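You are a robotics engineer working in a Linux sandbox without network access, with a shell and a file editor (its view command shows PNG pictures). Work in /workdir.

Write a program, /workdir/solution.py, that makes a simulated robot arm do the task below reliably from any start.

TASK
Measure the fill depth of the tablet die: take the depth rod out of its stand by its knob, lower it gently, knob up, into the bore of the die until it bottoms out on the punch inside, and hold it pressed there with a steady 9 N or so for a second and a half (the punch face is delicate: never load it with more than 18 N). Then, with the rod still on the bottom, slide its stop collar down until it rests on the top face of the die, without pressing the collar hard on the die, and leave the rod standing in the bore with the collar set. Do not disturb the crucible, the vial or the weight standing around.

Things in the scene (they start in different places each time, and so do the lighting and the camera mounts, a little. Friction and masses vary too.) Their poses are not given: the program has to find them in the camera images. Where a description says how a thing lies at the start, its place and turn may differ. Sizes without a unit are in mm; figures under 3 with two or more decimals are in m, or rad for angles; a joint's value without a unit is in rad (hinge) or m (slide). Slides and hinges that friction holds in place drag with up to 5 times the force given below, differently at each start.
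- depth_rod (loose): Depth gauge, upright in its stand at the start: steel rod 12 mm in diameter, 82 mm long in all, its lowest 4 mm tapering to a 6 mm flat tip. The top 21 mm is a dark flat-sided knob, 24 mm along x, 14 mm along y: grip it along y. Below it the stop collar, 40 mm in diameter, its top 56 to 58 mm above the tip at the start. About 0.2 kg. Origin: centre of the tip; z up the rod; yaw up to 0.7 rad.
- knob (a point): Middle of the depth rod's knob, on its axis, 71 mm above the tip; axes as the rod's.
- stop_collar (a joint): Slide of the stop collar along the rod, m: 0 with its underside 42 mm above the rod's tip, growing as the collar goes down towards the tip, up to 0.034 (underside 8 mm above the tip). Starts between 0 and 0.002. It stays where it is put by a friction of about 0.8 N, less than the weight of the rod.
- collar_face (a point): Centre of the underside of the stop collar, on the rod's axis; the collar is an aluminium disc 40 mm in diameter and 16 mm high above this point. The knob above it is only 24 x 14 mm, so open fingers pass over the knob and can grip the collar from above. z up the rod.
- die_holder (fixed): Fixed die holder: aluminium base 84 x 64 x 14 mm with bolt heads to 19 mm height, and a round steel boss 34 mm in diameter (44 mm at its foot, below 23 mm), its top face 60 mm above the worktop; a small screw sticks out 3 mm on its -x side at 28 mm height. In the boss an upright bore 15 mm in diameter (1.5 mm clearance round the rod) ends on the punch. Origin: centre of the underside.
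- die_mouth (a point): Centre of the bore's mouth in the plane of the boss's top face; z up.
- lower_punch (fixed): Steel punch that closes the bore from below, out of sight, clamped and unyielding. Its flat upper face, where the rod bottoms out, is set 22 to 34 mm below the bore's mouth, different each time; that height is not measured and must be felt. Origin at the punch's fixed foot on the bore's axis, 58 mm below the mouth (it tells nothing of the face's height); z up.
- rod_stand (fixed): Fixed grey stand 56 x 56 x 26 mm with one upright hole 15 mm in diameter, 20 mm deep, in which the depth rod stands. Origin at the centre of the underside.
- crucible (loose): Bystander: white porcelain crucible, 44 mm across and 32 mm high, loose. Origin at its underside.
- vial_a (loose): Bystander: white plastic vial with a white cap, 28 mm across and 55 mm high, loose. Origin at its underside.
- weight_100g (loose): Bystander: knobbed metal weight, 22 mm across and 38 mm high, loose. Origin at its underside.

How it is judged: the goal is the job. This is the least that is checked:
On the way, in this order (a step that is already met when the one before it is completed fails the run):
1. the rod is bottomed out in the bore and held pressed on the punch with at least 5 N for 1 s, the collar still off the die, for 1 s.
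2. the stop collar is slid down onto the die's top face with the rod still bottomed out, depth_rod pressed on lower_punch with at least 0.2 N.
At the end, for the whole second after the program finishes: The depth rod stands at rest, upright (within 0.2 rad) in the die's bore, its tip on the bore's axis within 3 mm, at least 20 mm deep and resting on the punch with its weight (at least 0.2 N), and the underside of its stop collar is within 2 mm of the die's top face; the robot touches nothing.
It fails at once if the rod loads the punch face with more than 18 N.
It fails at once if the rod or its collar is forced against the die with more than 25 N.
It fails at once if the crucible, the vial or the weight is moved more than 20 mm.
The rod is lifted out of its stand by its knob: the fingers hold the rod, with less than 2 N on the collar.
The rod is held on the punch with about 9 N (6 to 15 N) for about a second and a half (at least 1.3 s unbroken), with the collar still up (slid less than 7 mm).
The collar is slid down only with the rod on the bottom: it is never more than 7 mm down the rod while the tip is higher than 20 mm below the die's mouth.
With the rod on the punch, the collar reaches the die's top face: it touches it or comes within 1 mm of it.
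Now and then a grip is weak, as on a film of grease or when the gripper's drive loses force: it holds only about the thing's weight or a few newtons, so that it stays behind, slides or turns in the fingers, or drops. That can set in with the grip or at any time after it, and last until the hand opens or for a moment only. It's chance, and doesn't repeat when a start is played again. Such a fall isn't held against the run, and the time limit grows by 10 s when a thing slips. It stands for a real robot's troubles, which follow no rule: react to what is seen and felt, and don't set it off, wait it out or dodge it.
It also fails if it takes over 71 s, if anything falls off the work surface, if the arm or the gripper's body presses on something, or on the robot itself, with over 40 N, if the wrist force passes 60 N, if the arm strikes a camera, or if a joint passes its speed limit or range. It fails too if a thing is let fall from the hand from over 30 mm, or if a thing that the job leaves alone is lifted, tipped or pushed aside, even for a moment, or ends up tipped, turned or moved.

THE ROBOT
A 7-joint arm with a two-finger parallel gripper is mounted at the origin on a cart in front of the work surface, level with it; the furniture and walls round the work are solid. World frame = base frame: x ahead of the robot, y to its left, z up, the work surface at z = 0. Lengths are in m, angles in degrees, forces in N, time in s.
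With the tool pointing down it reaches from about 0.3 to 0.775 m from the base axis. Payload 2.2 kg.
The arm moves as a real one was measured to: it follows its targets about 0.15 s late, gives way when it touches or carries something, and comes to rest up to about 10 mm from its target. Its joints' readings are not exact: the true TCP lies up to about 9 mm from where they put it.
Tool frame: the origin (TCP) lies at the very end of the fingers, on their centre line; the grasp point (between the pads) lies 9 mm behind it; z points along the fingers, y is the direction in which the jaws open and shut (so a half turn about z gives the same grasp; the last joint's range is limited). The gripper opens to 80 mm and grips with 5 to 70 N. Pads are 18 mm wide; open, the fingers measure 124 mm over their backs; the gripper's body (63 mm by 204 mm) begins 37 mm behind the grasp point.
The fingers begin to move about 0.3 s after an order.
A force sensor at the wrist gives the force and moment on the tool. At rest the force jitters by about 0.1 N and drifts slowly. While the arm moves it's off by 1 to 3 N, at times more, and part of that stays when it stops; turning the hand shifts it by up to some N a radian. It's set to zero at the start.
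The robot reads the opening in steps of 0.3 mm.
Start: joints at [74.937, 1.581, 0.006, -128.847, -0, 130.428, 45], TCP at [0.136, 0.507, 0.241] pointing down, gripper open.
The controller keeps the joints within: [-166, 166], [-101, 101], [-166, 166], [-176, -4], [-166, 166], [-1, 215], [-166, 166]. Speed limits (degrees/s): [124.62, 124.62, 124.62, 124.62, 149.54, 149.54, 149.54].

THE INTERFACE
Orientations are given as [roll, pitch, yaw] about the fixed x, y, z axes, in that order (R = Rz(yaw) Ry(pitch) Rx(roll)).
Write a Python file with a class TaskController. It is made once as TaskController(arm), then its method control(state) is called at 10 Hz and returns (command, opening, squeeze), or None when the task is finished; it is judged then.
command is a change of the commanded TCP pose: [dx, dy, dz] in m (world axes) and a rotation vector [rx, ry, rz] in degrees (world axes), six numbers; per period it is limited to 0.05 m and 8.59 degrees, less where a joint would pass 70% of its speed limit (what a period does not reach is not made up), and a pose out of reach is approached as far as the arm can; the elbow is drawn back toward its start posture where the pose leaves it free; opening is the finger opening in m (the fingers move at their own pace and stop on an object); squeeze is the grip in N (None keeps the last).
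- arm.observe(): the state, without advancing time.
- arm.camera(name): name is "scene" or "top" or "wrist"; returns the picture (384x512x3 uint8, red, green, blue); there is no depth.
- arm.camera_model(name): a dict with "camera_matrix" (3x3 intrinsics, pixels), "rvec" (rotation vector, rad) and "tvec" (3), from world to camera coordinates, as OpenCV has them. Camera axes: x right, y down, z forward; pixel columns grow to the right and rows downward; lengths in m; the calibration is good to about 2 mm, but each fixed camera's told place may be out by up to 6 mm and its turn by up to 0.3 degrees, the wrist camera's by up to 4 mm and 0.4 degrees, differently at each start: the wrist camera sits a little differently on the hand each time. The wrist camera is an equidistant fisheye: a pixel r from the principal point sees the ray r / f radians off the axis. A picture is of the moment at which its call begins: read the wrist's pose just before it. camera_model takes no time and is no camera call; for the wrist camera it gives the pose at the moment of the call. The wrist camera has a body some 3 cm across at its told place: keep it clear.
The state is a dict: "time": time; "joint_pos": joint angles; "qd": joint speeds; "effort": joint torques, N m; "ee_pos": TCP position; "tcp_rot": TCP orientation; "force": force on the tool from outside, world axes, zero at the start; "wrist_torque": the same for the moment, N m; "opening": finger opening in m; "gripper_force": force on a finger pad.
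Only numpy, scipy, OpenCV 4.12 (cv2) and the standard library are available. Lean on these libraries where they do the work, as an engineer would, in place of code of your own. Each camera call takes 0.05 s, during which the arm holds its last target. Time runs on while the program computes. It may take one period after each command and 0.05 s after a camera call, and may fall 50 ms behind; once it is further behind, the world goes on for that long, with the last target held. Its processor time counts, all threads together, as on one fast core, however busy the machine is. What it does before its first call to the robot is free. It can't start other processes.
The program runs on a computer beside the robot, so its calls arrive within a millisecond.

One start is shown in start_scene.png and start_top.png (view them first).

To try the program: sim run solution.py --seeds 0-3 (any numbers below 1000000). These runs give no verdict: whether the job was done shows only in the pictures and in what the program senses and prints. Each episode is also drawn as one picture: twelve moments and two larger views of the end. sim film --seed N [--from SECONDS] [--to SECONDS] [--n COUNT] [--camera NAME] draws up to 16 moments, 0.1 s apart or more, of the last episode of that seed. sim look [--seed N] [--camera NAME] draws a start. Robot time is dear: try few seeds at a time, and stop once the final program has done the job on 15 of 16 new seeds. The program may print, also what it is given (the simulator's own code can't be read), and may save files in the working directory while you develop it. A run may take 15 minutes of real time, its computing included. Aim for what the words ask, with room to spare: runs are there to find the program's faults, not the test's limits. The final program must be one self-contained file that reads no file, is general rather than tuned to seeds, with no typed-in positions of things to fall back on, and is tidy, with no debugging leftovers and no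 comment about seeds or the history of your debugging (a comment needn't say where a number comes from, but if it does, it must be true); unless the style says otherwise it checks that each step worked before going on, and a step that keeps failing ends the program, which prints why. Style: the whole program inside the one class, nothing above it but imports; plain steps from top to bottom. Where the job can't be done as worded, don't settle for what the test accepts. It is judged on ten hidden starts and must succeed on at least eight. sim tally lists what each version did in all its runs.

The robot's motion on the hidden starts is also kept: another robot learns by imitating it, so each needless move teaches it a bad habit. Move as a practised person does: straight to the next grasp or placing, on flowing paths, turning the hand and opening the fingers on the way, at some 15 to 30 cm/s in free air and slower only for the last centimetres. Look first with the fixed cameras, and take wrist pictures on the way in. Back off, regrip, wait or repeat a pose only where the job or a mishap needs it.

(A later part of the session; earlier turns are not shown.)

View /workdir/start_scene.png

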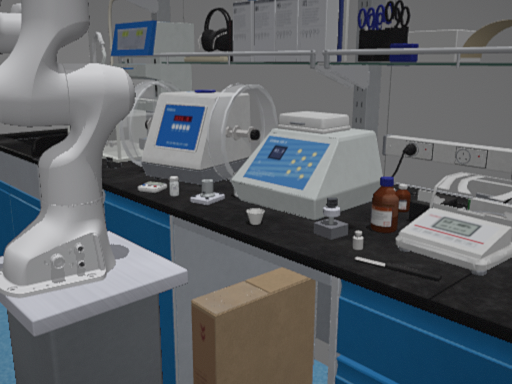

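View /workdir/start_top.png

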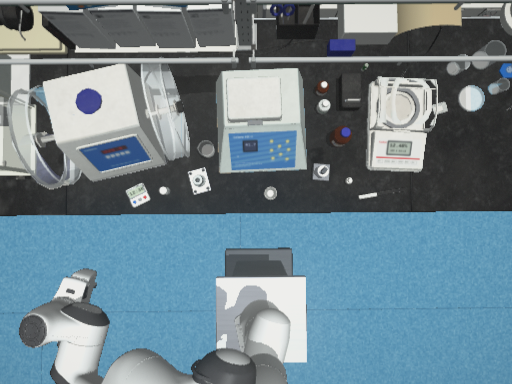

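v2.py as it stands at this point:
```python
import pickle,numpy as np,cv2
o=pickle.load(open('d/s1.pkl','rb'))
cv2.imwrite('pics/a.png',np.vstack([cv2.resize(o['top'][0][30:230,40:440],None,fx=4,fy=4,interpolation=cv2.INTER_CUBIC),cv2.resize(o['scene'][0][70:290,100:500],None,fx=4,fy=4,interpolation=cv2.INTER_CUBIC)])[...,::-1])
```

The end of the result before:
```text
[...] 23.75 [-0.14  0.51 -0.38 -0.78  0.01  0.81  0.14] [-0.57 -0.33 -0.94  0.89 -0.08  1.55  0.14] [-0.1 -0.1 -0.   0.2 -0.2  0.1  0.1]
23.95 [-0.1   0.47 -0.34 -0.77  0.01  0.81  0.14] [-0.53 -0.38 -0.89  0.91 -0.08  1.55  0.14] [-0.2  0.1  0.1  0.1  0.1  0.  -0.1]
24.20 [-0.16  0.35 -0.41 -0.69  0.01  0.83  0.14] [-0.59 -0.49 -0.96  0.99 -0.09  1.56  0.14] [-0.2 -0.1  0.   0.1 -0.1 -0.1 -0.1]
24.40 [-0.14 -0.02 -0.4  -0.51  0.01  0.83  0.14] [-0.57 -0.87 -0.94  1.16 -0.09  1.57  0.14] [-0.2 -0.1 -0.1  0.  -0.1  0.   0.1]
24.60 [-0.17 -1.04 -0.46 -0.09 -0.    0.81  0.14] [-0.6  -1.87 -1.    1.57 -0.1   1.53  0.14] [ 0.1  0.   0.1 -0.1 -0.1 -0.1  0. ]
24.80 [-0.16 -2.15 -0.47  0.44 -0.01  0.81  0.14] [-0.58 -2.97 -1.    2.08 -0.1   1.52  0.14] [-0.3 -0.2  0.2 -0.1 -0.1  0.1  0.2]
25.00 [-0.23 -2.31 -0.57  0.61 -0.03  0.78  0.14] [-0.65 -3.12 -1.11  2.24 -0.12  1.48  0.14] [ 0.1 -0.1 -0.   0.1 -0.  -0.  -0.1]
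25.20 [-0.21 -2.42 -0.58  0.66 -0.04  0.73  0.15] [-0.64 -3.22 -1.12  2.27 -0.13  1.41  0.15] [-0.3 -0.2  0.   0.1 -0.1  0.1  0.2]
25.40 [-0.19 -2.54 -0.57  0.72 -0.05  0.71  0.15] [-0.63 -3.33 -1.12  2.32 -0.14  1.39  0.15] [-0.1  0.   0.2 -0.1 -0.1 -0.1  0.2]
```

```bash
cd /workdir; cat > solution.py <<'E'
import cv2
import numpy as np
from scipy.optimize import least_squares
from scipy.spatial.transform import Rotation


class TaskController:
    """Measures a tablet die's fill depth with the depth rod and sets the rod's stop collar.

    Hand poses are [x, y, z, tilt about x, tilt about y, yaw], all angles zero with the hand pointing
    down and the camera ahead. The rod's pose is that of the centre of its collar's top face.
    """

    COLLAR_TOP = 0.057      # above the rod's tip, before the collar is set
    COLLAR_HEIGHT = 0.016
    MOUTH = 0.060           # above the die holder's underside
    GRIP_HEIGHT = 0.010     # TCP above the collar while it holds the knob
    FINGER_END = 0.0025     # the fingers touch this far beyond the TCP as the wrist camera places it
    PRESS = 9.0
    SQUEEZE = 50.0
    LAG = 0.245             # from ordering a pose to reading it back
    SLACK = np.radians([0.1, 0.45, 0.1, 0.25, 0.6, 1.1, 0.5])  # each joint trails by this through friction
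    DOWN = Rotation.from_euler("x", np.pi)

    def __init__(self, arm):
        self.arm = arm
        self.steps = self.job()
        self.opening = 0.036
        self.mount_error = np.zeros(3)
        self.strokes, self.sent = [], []
        self.trim, self.slack_side = np.zeros(6), np.zeros(7)
        self.trimming = np.ones(6)
        self.push = 0.0
        self.lever = np.zeros(3)

    def control(self, state):
        self.state = state
        try:
            next(self.steps)
        except StopIteration:
            return None
        except RuntimeError as reason:
            print("Stopped:", reason)
            return None
        return self.servo(), self.opening, self.SQUEEZE

    # ---------------------------------------------------------------- the job

    def job(self):
        self.survey()
        yield from self.grip_knob()
        yield from self.carry_to_die()
        yield from self.lower_into_bore()
        yield from self.press_on_punch()
        yield from self.set_collar()
        yield from self.withdraw()

    def survey(self):
        self.goal = self.hand()
        self.last_plan, self.ordered = self.goal.copy(), self.goal.copy()
        view = self.wrist_view()
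        place, _, match = self.fit(view, self.pad_edges, self.state["ee_pos"], self.hand_turn(),
                                   [0.004] * 3 + [0.004] * 3, sweep=16)
        self.mount_error = self.hand_turn().inv().apply(place - self.state["ee_pos"])
        print('pads',self.mount_error,match)

        view = self.arm.camera_model("top")
        grey = cv2.cvtColor(self.arm.camera("top"), cv2.COLOR_RGB2GRAY).astype(np.float32)
        die = [self.prism(0.084, 0.064, 0.003, 0, 0.014, 220)]
        die += [self.prism(0.01, 0.01, 0.005, 0.014, 0.019, 70, (x, y)) for x in (-0.033, 0.033) for y in (-0.023, 0.023)]
        die += [self.prism(0.044, 0.044, 0.022, 0.014, 0.023, 160), self.prism(0.034, 0.034, 0.017, 0.023, 0.06, 190),
                self.prism(0.015, 0.015, 0.0075, 0.06, 0.06, 80)]
        place, yaw = self.search_top(grey, view, [(die, yaw) for yaw in np.radians(range(-90, 90, 10))], 16)
        self.die = place + [0, 0, self.MOUTH], Rotation.from_euler("z", yaw)
        rods = [([self.prism(0.056, 0.056, 0.001, 0, 0.026, 130, yaw=stand_yaw - yaw),
                  self.prism(0.04, 0.04, 0.02, 0.047, 0.063, 230), self.prism(0.024, 0.014, 0.003, 0.067, 0.088, 80)], yaw)
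                for stand_yaw in np.radians([-30, 0, 30]) for yaw in np.radians(range(-40, 41, 10))]
        place, yaw = self.search_top(grey, view, rods, 12, avoid=place)
        self.rod = place + [0, 0, 0.006 + self.COLLAR_TOP], Rotation.from_euler("z", yaw)
        self.state = self.arm.observe()

    def grip_knob(self):
        def grip_pose():
            return np.r_[self.rod[0] + [0, 0, self.GRIP_HEIGHT], 0, 0, self.rod[1].as_euler("zxy")[0]]

        above = grip_pose() + [0, 0, 0.07, 0, 0, 0]
        travel = 0.5 + np.linalg.norm((above - self.goal)[:3]) / 0.26
        arrival = self.now() + travel
        self.move(above, travel)
        self.move(grip_pose(), 1.7, travel - 0.4)
        yield from self.wait(travel - 0.5)
        sweep = 30
        while self.now() < arrival + 0.6:
            place, turn, match = self.fit(self.wrist_view(), self.rod_edges, *self.rod, [0.01] * 3 + [0.005, 0.005, 0.2],
                                          sweep, (-0.3, -0.15, 0, 0.15, 0.3) if sweep > 10 else (0,))
            print('rod %.2f'%self.now(),place,turn.as_euler('xyz',degrees=True),match)
            if match > 0.5:
                self.rod, sweep = (place, turn), 6
                self.move(grip_pose(), 0.6)
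            yield
            yield
        if sweep > 10:
            raise RuntimeError("the wrist camera does not see the rod")
        yield from self.wait(self.time_left())
        yield from self.settle(0.001, 1.0)
        self.opening = 0.0
        self.trimming[:] = 0
        deadline = self.now() + 1.5
        while self.state["gripper_force"] < 10 and self.now() < deadline:
            yield
        yield
        print('grip',self.state)

    def see_held_rod(self, view, sweep):
        hand = self.hand_turn()
        place, turn, match = self.fit(view, self.held_rod_edges, self.state["ee_pos"] + hand.apply(self.held[0]), hand * self.held[1],
                                      [0.005] * 3 + [0.02, 0.02, 0.02], sweep)
        held = hand.inv().apply(place - self.state["ee_pos"]), hand.inv() * turn
        tip = held[0] + held[1].apply([0, 0, -self.COLLAR_TOP])
        print('held %.2f'%self.now(),held[0]*1e3,(held[1]*self.DOWN).as_euler('xyz',degrees=True),tip*1e3,match)
        if match > 0.5:
            self.held, self.lever = held, tip

    def tip(self):
        return self.state["ee_pos"] + self.hand_turn().apply(self.lever)

    def over_bore(self, height):
        return np.r_[self.die[0] + [0, 0, height] - self.DOWN.apply(self.lever), 0, 0, 0]

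    def carry_to_die(self):
        hand = self.hand_turn()
        self.held = hand.inv().apply(self.rod[0] - self.state["ee_pos"]), self.DOWN
        self.see_held_rod(self.wrist_view(), 6)
        self.goal_at_hand()
        self.trimming[:] = 1
        self.move(self.goal + [0, 0, 0.09, 0, 0, 0], 1.5)
        while self.tip()[2] < self.rod[0][2] - self.COLLAR_TOP + 0.025:
            yield
            self.see_held_rod(self.wrist_view(), 6)
        above = self.over_bore(0.035)
        travel = 0.8 + np.linalg.norm((above - self.goal)[:3]) / 0.27
        arrival = self.now() + travel
        self.move(above, travel)
        self.move(self.over_bore(0.006), 1.2, travel - 0.1)
        sweep = 30
        while self.now() < arrival + 0.9:
            yield
            yield
            view = self.wrist_view()
            self.see_held_rod(view, 6)
            if self.now() > arrival - 0.4:
                place, turn, match = self.fit(view, self.die_edges, *self.die, [0.01] * 3 + [0.01, 0.01, 0.1], sweep)
                print('die %.2f'%self.now(),place,turn.as_euler('xyz',degrees=True),match, self.tip()-place)
                if match > 0.5:
                    self.die, sweep = (place, turn), 4
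                    self.move(self.over_bore(0.006), 0.5)
        if sweep > 10:
            raise RuntimeError("the wrist camera does not see the die")

    def lower_into_bore(self):
        forces = []
        self.unloaded = self.state["force"].copy()
        while True:
            depth = self.die[0][2] - self.tip()[2]
            if depth < -0.002:
                self.unloaded += 0.5 * (self.state["force"] - self.unloaded)
            else:
                self.trimming[2] = 0
            force = self.state["force"] - self.unloaded
            print('in %.2f'%self.now(),(self.tip()-self.die[0])*1e3,force,self.hand()[3:]*57.3)
            if force[2] > 2.5:
                break
            if depth > 0.042:
                raise RuntimeError("no bottom")
            self.goal[:2] += 0.0003 * (force[:2] - np.clip(force[:2], -1.5, 1.5))
            self.goal[2] -= 0.0018 if depth < 0.014 else 0.001
            yield
        if depth < 0.017:
            raise RuntimeError("rim")

    def press_on_punch(self):
        self.trimming[:] = 0
        self.lean_on_contact()
        since = self.now()
        while self.now() - since < 1.6:
            yield
            force = self.state["force"][2] - self.unloaded[2]
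            print('press %.2f'%self.now(),(self.tip()-self.die[0])*1e3,self.state["force"]-self.unloaded,self.state['wrist_torque'])
            self.push += np.clip(0.0002 * (self.PRESS - force), -0.001, 0.001)
            if force < 7:
                since = self.now()

    def set_collar(self):
        self.opening = 0.024
        for left in (0.6, 0.3, 0):
            self.push *= left
            yield
        while self.state["opening"] < 0.02:
            yield
        yield
        self.unloaded = self.state["force"].copy()
        self.trimming[:] = 1, 1, 0, 1, 1, 1
        seat = self.die[0][2] + self.COLLAR_HEIGHT + self.FINGER_END
        drag, last = 0, self.state["ee_pos"][2]
        while True:
            gap = self.state["ee_pos"][2] - seat
            force = self.state["force"][2] - self.unloaded[2]
            print('collar %.2f'%self.now(),gap*1e3,self.state["force"]-self.unloaded,drag)
            if last - self.state["ee_pos"][2] > 0.0003:
                drag = force
            elif gap < 0.004 and force > drag + 2 or force > 9:
                break
            last = self.state["ee_pos"][2]
            self.goal[2] -= 0.0016 if gap > 0.007 else 0.0007
            yield
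        self.lean_on_contact()
        yield from self.wait(0.3)

    def withdraw(self):
        self.push = 0
        self.opening = 0.036
        self.move(self.goal + [0, 0, 0.07, 0, 0, 0], 1.0)
        yield from self.wait(1.2)
        self.wrist_view()

    # ---------------------------------------------------------------- motion

    def now(self):
        return self.state["time"]

    def hand_turn(self):
        return Rotation.from_euler("xyz", self.state["tcp_rot"], degrees=True)

    def hand(self):
        return np.r_[self.state["ee_pos"], (self.hand_turn() * self.DOWN).as_euler("zxy")[[1, 2, 0]]]

    def turn_of(self, pose):
        return Rotation.from_euler("zxy", pose[[5, 3, 4]]) * self.DOWN

    def move(self, pose, duration, delay=0.0):
        """Start a smooth stroke to a new goal; strokes that overlap in time blend into one path."""
        self.strokes.append((self.now() + delay, duration, pose - self.goal))
        self.goal = pose.copy()

    def plan(self):
        pose = self.goal.copy()
        for start, duration, change in self.strokes:
            done = np.clip((self.now() + 0.1 - start) / duration, 0, 1)
            pose -= change * (1 - done * done * (3 - 2 * done))
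        return pose

    def time_left(self):
        return max([start + duration - self.now() for start, duration, _ in self.strokes], default=0)

    def wait(self, seconds):
        end = self.now() + seconds
        while self.now() < end - 1e-3:
            yield

    def settle(self, tolerance, patience):
        end = self.now() + patience
        while self.now() < end and np.abs(self.state["ee_pos"] - self.goal[:3]).max() > tolerance * np.array(1):
            yield

    def goal_at_hand(self):
        """Make the present pose the goal, without changing what is ordered."""
        change = self.hand() - self.plan()
        self.strokes, self.goal = [], self.hand()
        self.last_plan += change
        self.trim -= change

    def lean_on_contact(self):
        """Stop where the hand is; what was ordered beyond that stays as the push."""
        self.goal, self.strokes = self.last_plan.copy(), []
        self.push = self.state["ee_pos"][2] - self.goal[2]
        self.goal[2] = self.last_plan[2] = self.state["ee_pos"][2]

    def jacobian(self):
        place, turn, axes, origins = np.zeros(3), Rotation.identity(), [], []
        links = zip((0, 0, 0, 0.0825, -0.0825, 0, 0.088), (0.333, 0, 0.316, 0, 0.384, 0, 0), (0, -90, 90, 90, -90, 90, 90))
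        for (length, offset, twist), angle in zip(links, self.state["joint_pos"]):
            link = Rotation.from_euler("XZ", [twist, angle], degrees=True)
            place = place + turn.apply([length, 0, 0] + link.apply([0, 0, offset]))
            turn = turn * link
            axes.append(turn.apply([0, 0, 1]))
            origins.append(place)
        return np.c_[np.cross(axes, self.state["ee_pos"] - origins), axes].T

    def servo(self):
        """Turn the plan into a command: friction is fed forward and the remaining error trimmed out."""
        plan = self.plan()
        step, self.last_plan = plan - self.last_plan, plan
        jacobian = self.jacobian()
        self.slack_side = np.clip(self.slack_side + np.linalg.pinv(jacobian) @ step / np.radians(0.15), -1, 1)
        if self.sent:
            sent = np.array(self.sent[-8:])
            due = np.array([np.interp(self.now() - self.LAG, sent[:, 0], column) for column in sent.T[1:]])
            error = due - self.hand()
            error[:3] -= self.hand_turn().apply(self.lever) - self.turn_of(plan).apply(self.lever)
            pace = np.abs(sent[-1, 1:] - due) / self.LAG
            across = max(np.hypot(*pace[:2]), 0.1 * pace[5])
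            gain = 0.5 / (1 + (np.array([across, across, max(across, pace[2]), across, across, across]) / 0.05) ** 2)
            self.trim += self.trimming * gain * (error - self.trim)
            self.trim = np.clip(self.trim, [-0.015] * 3 + [-0.05] * 3, [0.015] * 3 + [0.05] * 3)
        self.sent.append(np.r_[self.now(), plan + self.trim])
        change = plan + self.trim + jacobian @ (self.SLACK * self.slack_side) - [0, 0, self.push, 0, 0, 0] - self.ordered
        change /= max(1, np.linalg.norm(change[:3]) / 0.048, np.linalg.norm(change[3:]) / 0.145)
        twist = self.turn_of(self.ordered + change) * self.turn_of(self.ordered).inv()
        self.ordered += change
        return np.r_[change[:3], twist.as_rotvec(degrees=True)]

    # ---------------------------------------------------------------- shapes

    @staticmethod
    def outline(length, width, corner, count):
        """Points and outward normals round a rounded rectangle (or a circle) in the plane z = 0."""
        a, b = length / 2 - corner, width / 2 - corner
        angle = np.radians(np.concatenate([np.linspace(90 * k, 90 * k + 90, 16) for k in range(4)] + [[360]]))
        centre = np.repeat([[a, b], [-a, b], [-a, -b], [a, -b], [a, b]], [16, 16, 16, 16, 1], axis=0)
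        rim = centre + corner * np.c_[np.cos(angle), np.sin(angle)]
        along = np.r_[0, np.cumsum(np.linalg.norm(np.diff(rim, axis=0), axis=1) + 1e-9)]
        at = (np.arange(count) + 0.5) * along[-1] / count
        x, y, angle = (np.interp(at, along, v) for v in (rim[:, 0], rim[:, 1], angle))
        return np.c_[x, y, 0 * x], np.c_[np.cos(angle), np.sin(angle), 0 * x]

    def prism(self, length, width, corner, low, high, shade=0, centre=(0, 0), yaw=0):
        """An upright solid: the points of its lower and upper rims, and its grey level."""
        rim = Rotation.from_euler("z", yaw).apply(self.outline(length, width, corner, 24)[0]) + [*centre, 0]
        return np.r_[rim + [0, 0, low], rim + [0, 0, high]], shade

    def rim_edges(self, size, count, eye, near, far, centre=(0, 0)):
        """Edge rows [point, tangent, polarity] round a solid. near and far give (height, polarity) on the
        sides that face the eye and that face away; polarity is 1 where the solid is the brighter side."""
        points, normals = self.outline(*size, count)
        points += [*centre, 0]
        facing = ((eye - points) * normals).sum(axis=1) > 0
        points[:, 2], polarity = np.where(facing[:, None], near, far).T
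        edges = np.c_[points, np.cross([0, 0, 1], normals), polarity]
        return edges[~np.isnan(polarity)]

    def uncovered(self, view, edges, place, turn, covers):
        """The edges that none of the covers (convex point sets in the world) hides from the camera."""
        mask = np.zeros(view["slopes"].shape[:2], np.uint8)
        for cover in covers:
            cv2.fillConvexPoly(mask, cv2.convexHull(np.int32(np.round(self.project(view, cover)))), 1)
        pixels = self.project(view, turn.apply(edges[:, :3]) + place)[None].astype(np.float32)
        return edges[cv2.remap(cv2.dilate(mask, np.ones((5, 5))), pixels, None, cv2.INTER_NEAREST, borderValue=1)[0] == 0]

    def fingers(self):
        return [self.hand_turn().apply(self.prism(0.02, 0.015, 0.001, -0.03, 0, centre=(0, side * (self.state["opening"] / 2 + 0.007)))[0])
                + self.state["ee_pos"] for side in (-1, 1)]

    def pad_edges(self, view, place, turn):
        lines = np.array([[[7.45, 0, -2.6], [7.45, 9.15, -2.6]], [[7.45, 9.15, -2.6], [7.45, 9.15, -17.45]],
                          [[7.45, 7.75, -17.45], [-9.25, 7.75, -17.45]], [[-9.25, 7.75, -17.45], [-9.25, 0, -17.45]]]) / 1000
        lines[..., 1] += self.state["opening"] / 2
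        return np.array([[*(start + share * (end - start)), *(end - start) / np.linalg.norm(end - start), side]
                         for side in (-1, 1) for start, end in lines * [1, side, 1] for share in np.linspace(0.25, 0.75, 6)])

    def rod_edges(self, view, place, turn):
        eye = turn.inv().apply(view["eye"] - place)
        knob = turn.apply(self.prism(0.024, 0.014, 0.003, 0.005, 0.025)[0]) + place
        collar = self.uncovered(view, self.rim_edges((0.0396, 0.0396, 0.0198), 56, eye, (0, 1), (0, 1)), place, turn, [knob])
        knob = self.rim_edges((0.024, 0.014, 0.003), 40, eye, (0, np.nan), (0.025, 0))
        return self.uncovered(view, np.r_[collar, knob], place, turn, self.fingers())

    def held_rod_edges(self, view, place, turn):
        eye = turn.inv().apply(view["eye"] - place)
        collar = turn.apply(self.prism(0.04, 0.04, 0.02, -0.016, 0)[0]) + place
        tip = self.uncovered(view, self.rim_edges((0.012, 0.012, 0.006), 40, eye, (-0.053, 0), (0, np.nan)), place, turn, [collar])
        skirt = self.rim_edges((0.0396, 0.0396, 0.0198), 40, eye, (-0.016, 0), (0, np.nan))
        return np.r_[self.rod_edges(view, place, turn), skirt, tip]

    def die_edges(self, view, place, turn):
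        eye = turn.inv().apply(view["eye"] - place)
        base = [self.rim_edges((0.084, 0.064, 0.003), 80, eye, (-0.06, 1), (-0.046, 1))]
        base += [self.rim_edges((0.01, 0.01, 0.005), 8, eye, (-0.046, -1), (-0.041, -1), (x, y))
                 for x in (-0.033, 0.033) for y in (-0.023, 0.023)]
        boss = turn.apply(self.prism(0.036, 0.036, 0.018, -0.046, 0)[0]) + place
        edges = np.r_[self.uncovered(view, np.concatenate(base), place, turn, [boss]),
                      self.rim_edges((0.034, 0.034, 0.017), 32, eye, (0, 0), (0, 0)),
                      self.rim_edges((0.015, 0.015, 0.0075), 24, eye, (0, -1), (0, -1))]
        hand = self.hand_turn()
        rod = [(hand * self.held[1]).apply(solid[0]) + hand.apply(self.held[0]) + self.state["ee_pos"]
               for solid in (self.prism(0.04, 0.04, 0.02, -0.016, 0), self.prism(0.012, 0.012, 0.006, -0.054, 0))]
        return self.uncovered(view, edges, place, turn, rod + self.fingers())

    # ---------------------------------------------------------------- vision

    @staticmethod
    def project(view, points):
        lens = cv2.fisheye.projectPoints if "slopes" in view else cv2.projectPoints
        points = np.ascontiguousarray(points, float).reshape(1, -1, 3)
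        return lens(points, view["rvec"], view["tvec"], view["camera_matrix"], np.zeros(4))[0].reshape(-1, 2)

    @staticmethod
    def on_worktop(view, pixel):
        to_world = cv2.Rodrigues(view["rvec"])[0].T
        eye, ray = -to_world @ view["tvec"], to_world @ np.linalg.solve(view["camera_matrix"], [*pixel, 1.0])
        return eye - ray * eye[2] / ray[2]

    def sketch(self, view, solids, place, yaw, half):
        """Grey template of upright solids on the dark worktop, as a fixed camera would see them."""
        points = Rotation.from_euler("z", yaw).apply(np.concatenate([solid[0] for solid in solids])) + place
        pixels = self.project(view, np.r_[points, [place]])
        pixels = np.int32(np.round(16 * (4 * (pixels[:-1] - pixels[-1] + half) + 1.5)))
        canvas = np.full((8 * half + 4,) * 2, 40, np.uint8)
        for (_, shade), corners in zip(solids, np.split(pixels, len(solids))):
            cv2.fillConvexPoly(canvas, cv2.convexHull(corners), int(0.65 * shade), shift=4)
            cv2.fillConvexPoly(canvas, corners[len(corners) // 2:], shade, shift=4)
        small = cv2.resize(canvas, None, fx=0.25, fy=0.25, interpolation=cv2.INTER_AREA)
        return cv2.GaussianBlur(small.astype(np.float32), (0, 0), 0.6)

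    def search_top(self, grey, view, variants, half, avoid=None):
        """Place and yaw of the variant (solids, yaw) that best matches the top picture within the arm's reach."""
        middle = self.on_worktop(view, view["camera_matrix"][:2, 2])
        average = np.mean([self.sketch(view, solids, middle, yaw, half) for solids, yaw in variants], axis=0)
        score = cv2.matchTemplate(cv2.copyMakeBorder(grey, *[half] * 4, cv2.BORDER_REPLICATE), average, cv2.TM_CCOEFF_NORMED)
        peaks = np.argwhere(score == cv2.dilate(score, np.ones((9, 9))))
        found = []
        for pixel in peaks[np.argsort(-score[tuple(peaks.T)]), ::-1]:
            place = self.on_worktop(view, pixel)
            if place[0] < 0.3 or np.hypot(*place[:2]) > 0.775 or avoid is not None and np.linalg.norm(place - avoid) < 0.05:
                continue
            window = cv2.getRectSubPix(grey, (2 * half + 11,) * 2, tuple(map(float, pixel)))
            for solids, yaw in variants:
                template = self.sketch(view, solids, place, yaw, half)
                _, match, _, at = cv2.minMaxLoc(cv2.matchTemplate(window, template, cv2.TM_CCOEFF_NORMED))
                found.append((match, pixel + at - 5, yaw))
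            if len(found) == 6 * len(variants):
                break
        match, pixel, yaw = max(found, key=lambda entry: entry[0])
        return self.on_worktop(view, pixel), yaw

    def wrist_view(self):
        """Take a wrist picture; self.state is that of the picture's moment."""
        self.state = self.arm.observe()
        view = dict(self.arm.camera_model("wrist"))
        grey = cv2.cvtColor(self.arm.camera("wrist"), cv2.COLOR_RGB2GRAY).astype(np.float32)
        grey = cv2.GaussianBlur(grey, (0, 0), 0.7)
        view["slopes"] = np.dstack([cv2.Sobel(grey, cv2.CV_32F, *order, scale=1 / 8) for order in ((1, 0), (0, 1))])
        to_camera = cv2.Rodrigues(view["rvec"])[0]
        view["tvec"] = view["tvec"] + to_camera @ self.hand_turn().apply(self.mount_error)
        view["eye"] = -to_camera.T @ view["tvec"]
        return view

    def contrast(self, view, edges, place, turn, shifts=None, steps=None):
        """Pixels and normals of posed edges, and how well the picture shows each one when moved by each
        of the shifts (in the picture) or steps (along its normal)."""
        points = turn.apply(edges[:, :3]) + place
        pixels, ahead = np.split(self.project(view, np.r_[points, points + 1e-4 * turn.apply(edges[:, 3:6])]), 2)
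        normals = (ahead - pixels)[:, ::-1] * [1, -1]
        normals /= np.linalg.norm(normals, axis=1, keepdims=True)
        probes = pixels[:, None] + (shifts if steps is None else steps[:, None] * normals[:, None])
        slope = cv2.remap(view["slopes"], probes.astype(np.float32), None, cv2.INTER_LINEAR)
        across = slope[..., 0] * normals[:, :1] + slope[..., 1] * normals[:, 1:]
        along = slope[..., 0] * normals[:, 1:] - slope[..., 1] * normals[:, :1]
        polarity = edges[:, 6:]
        return pixels, normals, np.where(polarity == 0, np.abs(across), across * polarity) - 0.5 * np.abs(along)

    def fit(self, view, edges_of, place, turn, spread, sweep, spins=(0,)):
        """Fit a thing's pose to a wrist picture, from a guess that may be out by spread (3 shifts, 3 turns).
        Sweeps the outline over +-sweep pixels, then refines. Returns the pose and the share of edges matched."""
        def posed(change):
            return place + change[:3], Rotation.from_rotvec(change[3:]) * turn

        def misfit(change):
            at, facing = posed(change)
            off = ((self.project(view, facing.apply(edges[:, :3]) + at) - targets) * normals).sum(axis=1)
            return np.r_[weight * off, 0.5 * change / spread]

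        spread = np.array(spread)
        shifts = np.mgrid[-sweep:sweep + 1:2, -sweep:sweep + 1:2].reshape(2, -1).T
        scores = []
        for spin in spins:
            pose = posed(np.r_[np.zeros(5), spin])
            scores.append(np.tanh(self.contrast(view, edges_of(view, *pose), *pose, shifts=shifts)[2] / 6).mean(axis=0))
        spin, shift = np.unravel_index(np.argmax(scores), np.shape(scores))
        seen = self.project(view, place + np.r_[np.zeros((1, 3)), 0.1 * np.diag(spread[:3])])
        change = np.r_[0.1 * spread[:3] * (np.linalg.pinv((seen[1:] - seen[0]).T) @ shifts[shift]), 0, 0, spins[spin]]
        for reach in (5, 3, 2):
            edges = edges_of(view, *posed(change))
            steps = np.arange(-reach, reach + 0.1, 0.25)
            pixels, normals, contrast = self.contrast(view, edges, *posed(change), steps=steps)
            offset, strength = steps[contrast.argmax(axis=1)], contrast.max(axis=1)
            targets = pixels + offset[:, None] * normals
            weight = np.tanh(strength / 6) * (np.abs(offset) < reach) * (strength > 1.8)
            result = least_squares(misfit, change, x_scale=spread, loss="soft_l1", f_scale=0.3, max_nfev=5)
            change = result.x
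        self.dbg=(posed(change)[1].apply(edges[:,:3])+posed(change)[0],np.abs(result.fun[:-6]) < 0.8 * weight)
        return *posed(change), np.mean(np.abs(result.fun[:-6]) < 0.8 * weight)
E
cat > wrap.txt <<'E'

import pickle, os, time
np.set_printoptions(precision=4, suppress=True, linewidth=200)
Base = TaskController
class Spy:
    def __init__(s, arm, rec): s.a=arm; s.rec=rec
    def observe(s): return s.a.observe()
    def camera_model(s, n): return s.a.camera_model(n)
    def camera(s, n):
        st=s.a.observe(); m=s.a.camera_model(n); im=s.a.camera(n); s.rec['im'].append((n,st,m,im)); return im
class TaskController(Base):
    def __init__(s, arm):
        s.rec={'im':[],'log':[],'fit':[]}; super().__init__(Spy(arm,s.rec))
    def fit(s, view, edges_of, *a, **k):
        t=time.process_time(); r=super().fit(view, edges_of, *a, **k)
        e=edges_of(view,r[0],r[1])
        s.rec['fit'].append((len(s.rec['im'])-1,edges_of.__name__,r[0],r[1].as_quat(),r[2],s.project(view,r[1].apply(e[:,:3])+r[0]),time.process_time()-t,s.mount_error.copy()))
        return r
    def control(s, st):
        try: r=super().control(st)
        except Exception:
            import traceback; print(traceback.format_exc()); r=None
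        g=s.steps;names=[]
        while g is not None and hasattr(g,'gi_code'): names.append(g.gi_code.co_name); g=g.gi_yieldfrom
        s.rec['log'].append((st,s.hand(),s.last_plan.copy(),s.trim.copy(),s.ordered.copy(),s.lever.copy(),'/'.join(names[1:])))
        if r is None: pickle.dump(s.rec,open('d/last.pkl','wb'))
        return r
E
cat > run.sh <<'E'
#!/bin/bash
cat solution.py wrap.txt > dev.py
for s in "$@"; do rm -f d/last.pkl; sim run dev.py --seeds $s-$s > d/out$s.txt; mv d/last.pkl d/r$s.pkl; cat d/out$s.txt; done
E
chmod +x run.sh
cat > show.py <<'E'
import pickle,sys,numpy as np,cv2
np.set_printoptions(precision=1,suppress=True,linewidth=220,floatmode='fixed')
r=pickle.load(open(f'd/r{sys.argv[2]}.pkl','rb'))
a,b=(float(x) for x in sys.argv[3:5]) if len(sys.argv)>3 else (0,99)
S=np.array([1e3]*3+[57.3]*3)
if sys.argv[1]=='log':
    t=np.array([l[0]['time'] for l in r['log']]);P=np.array([l[2] for l in r['log']])
    for st,h,p,tr,o,lev,n in r['log']:
        if a<=st['time']<=b:
            due=np.array([np.interp(st['time']-.245,t,c) for c in P.T])
            print('%.2f'%st['time'],h[:3]*1e3,'err',(h-due)*S,'trim',tr*S,'F',st['force'],'%.1f %.0f'%(st['opening']*1e3,st['gripper_force']),n)
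else:
    out=[]
    ks=[k for k,i in enumerate(r['im']) if a<=i[1]['time']<=b and i[0]=='wrist']
    ks=[ks[int(i)] for i in np.unique(np.linspace(0,len(ks)-1,12).round())]
    for k in ks:
        im=cv2.resize(r['im'][k][3],None,fx=2.5,fy=2.5,interpolation=cv2.INTER_CUBIC)
        for f in r['fit']:
            if f[0]==k:
                for p in f[5]: cv2.circle(im,tuple(np.int32(np.round(p*2.5+.75))),1,(255,0,0),-1)
        im=im[300:900,350:850].copy();cv2.putText(im,'%.2f '%r['im'][k][1]['time']+' '.join('%.2f'%f[4] for f in r['fit'] if f[0]==k),(5,25),0,.8,(255,255,0),2);out.append(im)
    while len(out)%4: out.append(0*out[0])
    cv2.imwrite('pics/a.png',np.vstack([np.hstack(out[i:i+4]) for i in range(0,len(out),4)])[...,::-1])
E
./run.sh 1
```

```text
seed 1: ran (23.17 s, 0.07 s of it while the program computed)
  peaks (forces smoothed over 0.04 s; joint_speed as a share of its limit): {'wrist_N': 20.58, 'joint_speed': 0.49}
  printed:
    pads [-0.0016 -0.0033 -0.0016] 1.0
    rod 2.27 [0.4501 0.088  0.0634] [  0.139   -0.6099 -38.9409] 0.9166666666666666
    rod 2.52 [0.4503 0.0882 0.0655] [  1.0371   0.311  -39.9868] 0.8461538461538461
    rod 2.77 [0.4503 0.0884 0.0648] [  1.3505   1.561  -38.616 ] 0.9545454545454546
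    rod 3.02 [0.4501 0.0885 0.0649] [  1.3568   1.7407 -37.317 ] 0.9538461538461539
    rod 3.27 [0.4501 0.0887 0.0648] [  1.173    2.0189 -38.2066] 0.9090909090909091
    grip {'time': 5.725, 'joint_pos': array([  19.5758,   14.0456,   -7.5798, -144.7963,    5.1171,  158.5524,   90.8099]), 'qd': array([-2.5489,  0.0286,  2.1877, -0.0412, -1.2024,  0.0524,  1.1154]), 'effort': array([ -0.9345, -31.7635,   0.2353,  15.5113,  -0.7397,   3.3589,   0.3119]), 'ee_pos': array([0.4511, 0.089 , 0.0726]), 'tcp_rot': array([179.9495,   0.0861, -38.3574]), 'force': array([-0.9234,  0.4524,  1.4452]), 'wrist_torque': array([ 0.0081, -0.0017, -0.0122]), 'gripper_force': 49.93530213832855, 'opening': 0.013635}
    held 5.72 [-1.8734 -0.2334  9.2794] [-0.054   0.7274 -0.0413] [-1.1498 -0.1801 66.2748] 0.5
    held 5.97 [-1.9766 -0.2258  9.1966] [-0.5067  0.0175 -0.0849] [-1.9585  0.2782 66.1943] 0.5483870967741935
    held 6.22 [-2.0023 -0.4361  8.9614] [-0.538   0.9996 -0.0708] [-1.0073  0.0979 65.9502] 0.5396825396825397
    held 6.47 [-1.5749  0.8858  8.7291] [-0.5953  2.1953  0.7595] [ 0.6004  1.5069 65.6842] 0.328125
    held 6.72 [-1.6903  2.9118  8.4546] [-1.8095 -0.9509 -0.1899] [-2.6298  4.7148 65.4183] 0.3076923076923077
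    held 6.97 [-2.9011  1.0468  9.0226] [-1.9414 -3.9878 -0.1425] [-6.858   2.9877 65.852 ] 0.2826086956521739
    held 7.22 [-3.6978  1.2853  6.8156] [-0.6935  1.1899 -0.1822] [-2.512   1.9714 63.7991] 0.1746031746031746
    held 7.47 [-1.9327  2.5482  7.8609] [-2.095  -4.0443 -0.0477] [-5.9483  4.6353 64.6809] 0.32075471698113206
    die 7.47 [ 0.5079 -0.2688  0.0625] [-0.3447 -0.3134 17.5987] 0.8145695364238411 [-0.0257  0.0598 -0.018 ]
    held 7.72 [-8.1878 -0.4332 13.8932] [-3.8166  1.385  -0.1916] [-6.8004  3.3563 70.7502] 0.3770491803278688
    die 7.72 [ 0.5077 -0.2687  0.0624] [-0.996  -0.2241 17.614 ] 0.8091603053435115 [-0.016   0.0217 -0.0268]
    held 7.97 [-4.0259  1.1449  8.0442] [-0.2846  3.0087 -0.5816] [-1.0314  1.3976 64.9649] 0.23809523809523808
    die 7.97 [ 0.5068 -0.2688  0.061 ] [-1.2277  0.3719 17.6984] 0.8598130841121495 [ 0.0087 -0.0062  0.0154]
    held 8.22 [-3.5941  1.0759 10.2739] [-0.5803 -0.612   0.2974] [-4.2059  1.6501 67.2677] 0.2
    die 8.22 [ 0.5065 -0.2694  0.0608] [-1.1964  0.4185 17.6277] 0.848 [ 0.0095 -0.004   0.0391]
    held 8.47 [-1.634  -0.1464  8.7071] [ 0.5156 -0.825  -0.3743] [-2.458  -0.654  65.6989] 0.36666666666666664
    die 8.47 [ 0.5065 -0.2695  0.0612] [-1.3756 -0.1277 17.6489] 0.8345323741007195 [-0.0072  0.0064  0.0192]
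    held 8.72 [-2.7363  2.2307  9.5239] [-2.6403 -0.4289 -0.0889] [-3.1584  4.857  66.4618] 0.2903225806451613
    die 8.72 [ 0.5069 -0.2692  0.0616] [-1.2302  0.0611 17.5866] 0.8217054263565892 [-0.0047  0.0038  0.0104]
    held 8.97 [-2.0734  2.7464  8.6836] [-6.0497 -1.0192 -0.133 ] [-3.0677  8.7561 65.3572] 0.3442622950819672
    die 8.97 [ 0.5068 -0.2692  0.0612] [-1.0906  0.0012 17.6408] 0.8991596638655462 [-0.0008  0.0014  0.0059]
    in 8.97 [-0.7579  1.394   5.8589] [0. 0. 0.] [ 0.307  -0.1719 -0.1645]
    in 9.12 [0.2377 0.9966 5.0188] [0.0918 0.0143 0.1877] [ 0.2441 -0.3706 -0.3427]
    in 9.22 [0.4418 0.9604 4.89  ] [0.2241 0.0014 0.2409] [ 0.2589 -0.4223 -0.3901]
    in 9.32 [0.262  1.1175 3.9018] [-0.0868  0.0893  0.116 ] [ 0.3159 -0.3919 -0.4037]
    in 9.43 [-0.1438  1.1466  1.9177] [-0.0827  0.0962 -0.1864] [ 0.337  -0.3036 -0.361 ]
    in 9.53 [-0.5811  0.878  -0.6215] [-0.1234  0.0337 -0.2171] [ 0.2709 -0.1901 -0.2622]
    in 9.62 [-0.8169  0.5135 -2.9896] [ 0.0186 -0.1476  0.1274] [ 0.1703 -0.0982 -0.1635]
    in 9.72 [-0.6945  0.1575 -4.8219] [ 0.2339 -0.1106 -0.0909] [ 0.0774 -0.0467 -0.0858]
    in 9.82 [-0.4449 -0.0212 -6.4172] [-0.0227  0.0264  0.2082] [ 0.0185 -0.0171 -0.0302]
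    in 9.93 [-0.6401  0.0026 -8.0935] [-0.736   0.0981  0.0237] [0.0125 0.0588 0.0004]
    in 10.03 [-1.0376  0.0141 -9.81  ] [-0.7788  0.0397  0.2488] [0.0259 0.1387 0.0111]
    in 10.12 [ -1.397    0.0186 -11.5171] [-1.0203  0.1337  0.8512] [0.046  0.2028 0.0107]
    in 10.22 [ -1.7021   0.0558 -13.1914] [-1.4798  0.1092  0.8692] [0.0683 0.2593 0.0074]
    in 10.32 [ -2.0202   0.1332 -14.857 ] [-2.0474  0.0777  1.3023] [0.0933 0.3173 0.0031]
    in 10.43 [ -2.3286   0.1833 -16.481 ] [-2.9365  0.4578  1.6682] [ 0.1158  0.3727 -0.0042]
    in 10.53 [ -2.591    0.1995 -17.8422] [-3.5433  0.6028  1.8378] [ 0.1333  0.4165 -0.0104]
    in 10.62 [ -2.745    0.1433 -18.7459] [-3.7458  0.7554  1.8501] [ 0.1445  0.4344 -0.0163]
    in 10.72 [ -2.8353   0.0542 -19.4224] [-4.5088  0.8452  2.3032] [ 0.1555  0.4353 -0.0207]
    in 10.82 [ -2.9524  -0.0904 -20.1504] [-4.998   1.2559  2.809 ] [ 0.1677  0.4362 -0.0246]
    press 10.93 [ -3.1836  -0.3258 -21.0264] [-5.1129  1.1029  2.837 ] [0.2971 1.4352 0.021 ]
    press 11.03 [ -3.4719  -0.5906 -21.7734] [-5.5782 -0.3225  2.1218] [-0.162   1.4961  0.0613]
    press 11.12 [ -3.64    -2.2396 -22.4254] [-5.0555 -0.4513  2.019 ] [-0.1135  1.3688  0.0541]
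    press 11.22 [ -3.6156  -3.6037 -23.3122] [-5.1804 -1.3141  2.2992] [-0.3105  1.3387  0.0438]
    press 11.32 [ -3.6347  -4.2625 -24.228 ] [-5.3076 -1.4839  2.5329] [-0.3732  1.4017  0.0479]
    press 11.43 [ -3.7522  -4.5751 -25.0043] [-5.346  -1.7281  2.5576] [-0.4155  1.4487  0.0595]
    press 11.53 [ -3.9162  -4.7927 -25.7636] [-5.5303 -2.0442  2.7677] [-0.4398  1.4859  0.06  ]
    press 11.62 [ -4.0991  -4.9802 -26.5904] [-5.864  -2.0289  2.919 ] [-0.4602  1.529   0.061 ]
    press 11.72 [ -4.3383  -5.1603 -27.5208] [-6.0895 -2.2584  3.063 ] [-0.4849  1.5568  0.0677]
    press 11.82 [ -4.5904  -5.3346 -28.4908] [-6.2694 -2.1043  3.0416] [-0.502   1.6212  0.0671]
    press 11.93 [ -4.8384  -5.4848 -29.4377] [-6.3578 -2.2632  3.4096] [-0.5112  1.6617  0.0676]
    press 12.03 [ -5.0827  -5.6279 -30.3519] [-6.3484 -2.4651  3.3436] [-0.534   1.6943  0.0722]
    press 12.12 [ -5.2319  -5.8074 -31.2989] [-6.5587 -2.3966  3.3825] [-0.5483  1.7295  0.0682]
    press 12.22 [ -5.4993  -5.9117 -32.2261] [-6.9934 -2.2475  3.9   ] [-0.5635  1.7641  0.0743]
    press 12.32 [ -5.76    -6.0261 -33.1175] [-7.0038 -2.5244  3.7526] [-0.5579  1.8103  0.0764]
    press 12.43 [ -6.0152  -6.1542 -34.0068] [-7.4585 -2.5841  4.1702] [-0.5822  1.8454  0.0734]
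    press 12.53 [ -6.147   -6.2426 -34.5741] [-8.0172 -2.1533  5.5327] [-0.5065  1.9853  0.0647]
    press 12.62 [ -6.1664  -6.2443 -34.617 ] [-7.9367 -2.0882  6.0101] [-0.5047  1.9627  0.0872]
    press 12.72 [ -6.178   -6.2601 -34.7007] [-8.0825 -2.1773  6.3162] [-0.523   1.9827  0.0775]
    press 12.82 [ -6.2678  -6.3158 -35.0292] [-8.1344 -2.1416  6.3197] [-0.546   1.9819  0.0782]
    press 12.93 [ -6.3522  -6.4048 -35.4137] [-8.4679 -1.9697  7.2778] [-0.4715  2.0957  0.0868]
    press 13.03 [ -6.3774  -6.401  -35.44  ] [-8.5658 -1.8779  7.6442] [-0.4814  2.096   0.0762]
    press 13.12 [ -6.37    -6.3911 -35.4641] [-8.4469 -1.8388  7.9669] [-0.4674  2.1207  0.0841]
    press 13.22 [ -6.3628  -6.4086 -35.4703] [-8.5782 -1.9161  8.1008] [-0.4557  2.1207  0.0754]
    press 13.32 [ -6.3471  -6.4091 -35.4763] [-8.5614 -1.8244  8.3447] [-0.4629  2.1451  0.0722]
    press 13.43 [ -6.3376  -6.401  -35.4825] [-8.626  -1.8157  8.5127] [-0.4377  2.1643  0.0735]
    press 13.53 [ -6.3579  -6.4178 -35.4968] [-8.6965 -1.7757  8.6804] [-0.4381  2.1469  0.0796]
    press 13.62 [ -6.3529  -6.4107 -35.5043] [-8.5905 -1.7511  8.8562] [-0.4328  2.1496  0.089 ]
    press 13.72 [ -6.3442  -6.4129 -35.5055] [-8.7432 -1.7405  8.8929] [-0.4246  2.1732  0.091 ]
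    press 13.82 [ -6.3432  -6.4172 -35.5128] [-8.8323 -1.7041  8.9623] [-0.428   2.1643  0.0843]
    press 13.93 [ -6.3484  -6.4238 -35.52  ] [-8.7768 -1.6929  8.9595] [-0.4392  2.1686  0.0832]
    press 14.03 [ -6.3418  -6.4211 -35.5218] [-8.6863 -1.83    9.0436] [-0.428   2.191   0.0852]
    press 14.12 [ -6.3367  -6.4231 -35.5264] [-8.746  -1.6582  9.1939] [-0.4203  2.1895  0.0879]
    press 14.22 [ -6.3467  -6.4306 -35.532 ] [-8.8359 -1.6925  9.2453] [-0.4279  2.192   0.0859]
    press 14.32 [ -6.3385  -6.4322 -35.533 ] [-8.8191 -1.6687  9.3689] [-0.4185  2.21    0.0896]
    press 14.43 [ -6.3392  -6.4291 -35.5404] [-8.816  -1.7153  9.3706] [-0.4167  2.207   0.0868]
    collar 15.03 24.92671644814487 [0. 0. 0.] 0
    collar 15.12 24.882108662691348 [-0.1485  0.0016  0.2098] 0
    collar 15.22 23.6568560602836 [ 0.0272  0.2297 -0.2235] 0
    collar 15.32 21.047422216603383 [-0.1857  0.2267 -0.4969] -0.22351079650182037
    collar 15.43 18.92259769469347 [-0.1164  0.0429  0.3937] -0.4968780813453043
    collar 15.53 17.402930999863425 [-0.3798  0.5483  0.0153] 0.3937193231324701
    collar 15.62 16.327200127502522 [-0.477   0.3032 -0.2089] 0.015302743995534086
    collar 15.72 15.585184392043372 [-0.3041  0.3819 -0.1626] -0.20894857283035084
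    collar 15.82 15.042649488439697 [-0.2877  0.5931 -0.2868] -0.16257404954336216
    collar 15.93 14.612823640348104 [-0.3843  0.5582 -0.1177] -0.2867697765225649
    collar 16.02 14.302230121183479 [-0.5327  0.3924  0.0941] -0.11773955015109341
    collar 16.12 14.087524308763367 [-0.4528  0.204   0.0404] 0.09409830078230294
    collar 16.23 13.827356705368748 [-0.5308  0.3422  0.2556] 0.09409830078230294
    collar 16.32 12.974352636516958 [-0.1784  0.5614  0.2137] 0.09409830078230294
    collar 16.43 11.607630555635032 [-0.1447  0.141   0.1705] 0.21370478278612332
    collar 16.52 9.991621357251123 [-0.391   0.4008 -0.1436] 0.17054932779640897
    collar 16.62 8.390102987445774 [-0.2472  0.4941  0.2147] -0.14362715953784405
    collar 16.73 6.966523058810833 [-0.4447  0.6208  0.1396] 0.21473723480267415
    collar 16.82 5.728517017323992 [-0.4027  0.4501 -0.1231] 0.13958661633896935
    collar 16.93 4.715614296292276 [-0.1338  0.4106  0.0858] -0.12313845529330023
    collar 17.02 4.016970314016641 [-0.3129  0.2996  0.172 ] 0.08576968750039565
    collar 17.12 3.460920733736203 [-0.2956  0.5044  0.092 ] 0.1719729601537679
    collar 17.23 2.907962238831746 [-0.3124  0.6175 -0.1365] 0.09198715648026681
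    collar 17.32 2.332865396904013 [-0.2939  0.3848 -0.1476] -0.13647834413815924
    collar 17.43 1.7388485607254118 [-0.2661  0.3665 -0.1326] -0.14759248873036318
    collar 17.52 1.1521387448987508 [-0.0776  0.3961  0.1361] -0.13255833648131432
    collar 17.62 0.5739341523614827 [-0.3179  0.5428  0.1289] 0.13612499141330797
    collar 17.73 -0.06753838388913469 [-0.1648  0.8641  0.0542] 0.12886420641473656
    collar 17.82 -0.7568408737766291 [-0.1606  0.7184  0.0945] 0.05424290545681277
    collar 17.93 -1.4680703601190754 [-0.1423  0.6048  0.1655] 0.09451453814235242
    collar 18.02 -2.178264184928544 [-0.2347  0.5939  0.0459] 0.16547169056647923
    collar 18.12 -2.875589604176179 [-0.176   0.3693  0.2   ] 0.045946338618415954
    collar 18.23 -3.548696965650369 [-0.2843  0.1991  0.3173] 0.19995958395008306
    collar 18.32 -4.230262238434118 [-0.1735  0.2981  0.2542] 0.31725076587414486
    collar 18.43 -4.921511768133019 [-0.2929  0.3432  0.2446] 0.2542179355788492
    collar 18.52 -5.613656666424966 [-0.4201  0.4255  0.348 ] 0.24464624235386637
    collar 18.62 -6.317979448855287 [-0.306   0.2012 -0.0038] 0.34800686867670644
    collar 18.73 -7.020205987788311 [-0.1375  0.1161  0.1172] -0.0037732444324657735
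    collar 18.82 -7.71220538539355 [-0.0271  0.2694  0.1091] 0.1171502026791631
    collar 18.93 -8.400503905875864 [-0.0979  0.2424  0.1983] 0.10905043741476239
    collar 19.02 -9.100752139399315 [-0.2374  0.1665  0.2211] 0.1982831666740778
    collar 19.12 -9.801182646846222 [-0.3264 -0.0495 -0.09  ] 0.2211262241237257
    collar 19.23 -10.485869732416637 [-0.0924  0.1451  0.1823] -0.08998504032660004
    collar 19.32 -11.194014586464935 [-0.0237  0.1146  0.0198] 0.18228282149961608
    collar 19.43 -11.879024108527203 [0.1182 0.2385 0.0922] 0.01976246009087733
    collar 19.52 -12.582339826291255 [-0.079   0.0034 -0.0692] 0.0921913982793738
    collar 19.62 -13.269186819371365 [-0.2683  0.1923  0.0829] -0.06917795374397245
    collar 19.73 -13.981674784518756 [-0.3688  0.3036 -0.0284] 0.08294051459521143
    collar 19.82 -14.66058996547656 [-0.7324  0.5278  2.1955] -0.02843121943803186
    collar 19.93 -14.664435301661685 [-1.2743  0.754   2.1046] 2.195486430642126
    collar 20.02 -14.674721352354272 [-1.2935  0.8616  2.3009] 2.195486430642126
    collar 20.12 -14.692946728412995 [-1.5051  0.882   2.8336] 2.195486430642126
    collar 20.23 -14.71534264173159 [-1.5308  1.0214  3.6031] 2.195486430642126
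    collar 20.32 -14.737412112908105 [-1.741   1.0649  4.2155] 2.195486430642126
seed 1 drawn, picture: /workdir/pics/film_14_1.png
1 run
```

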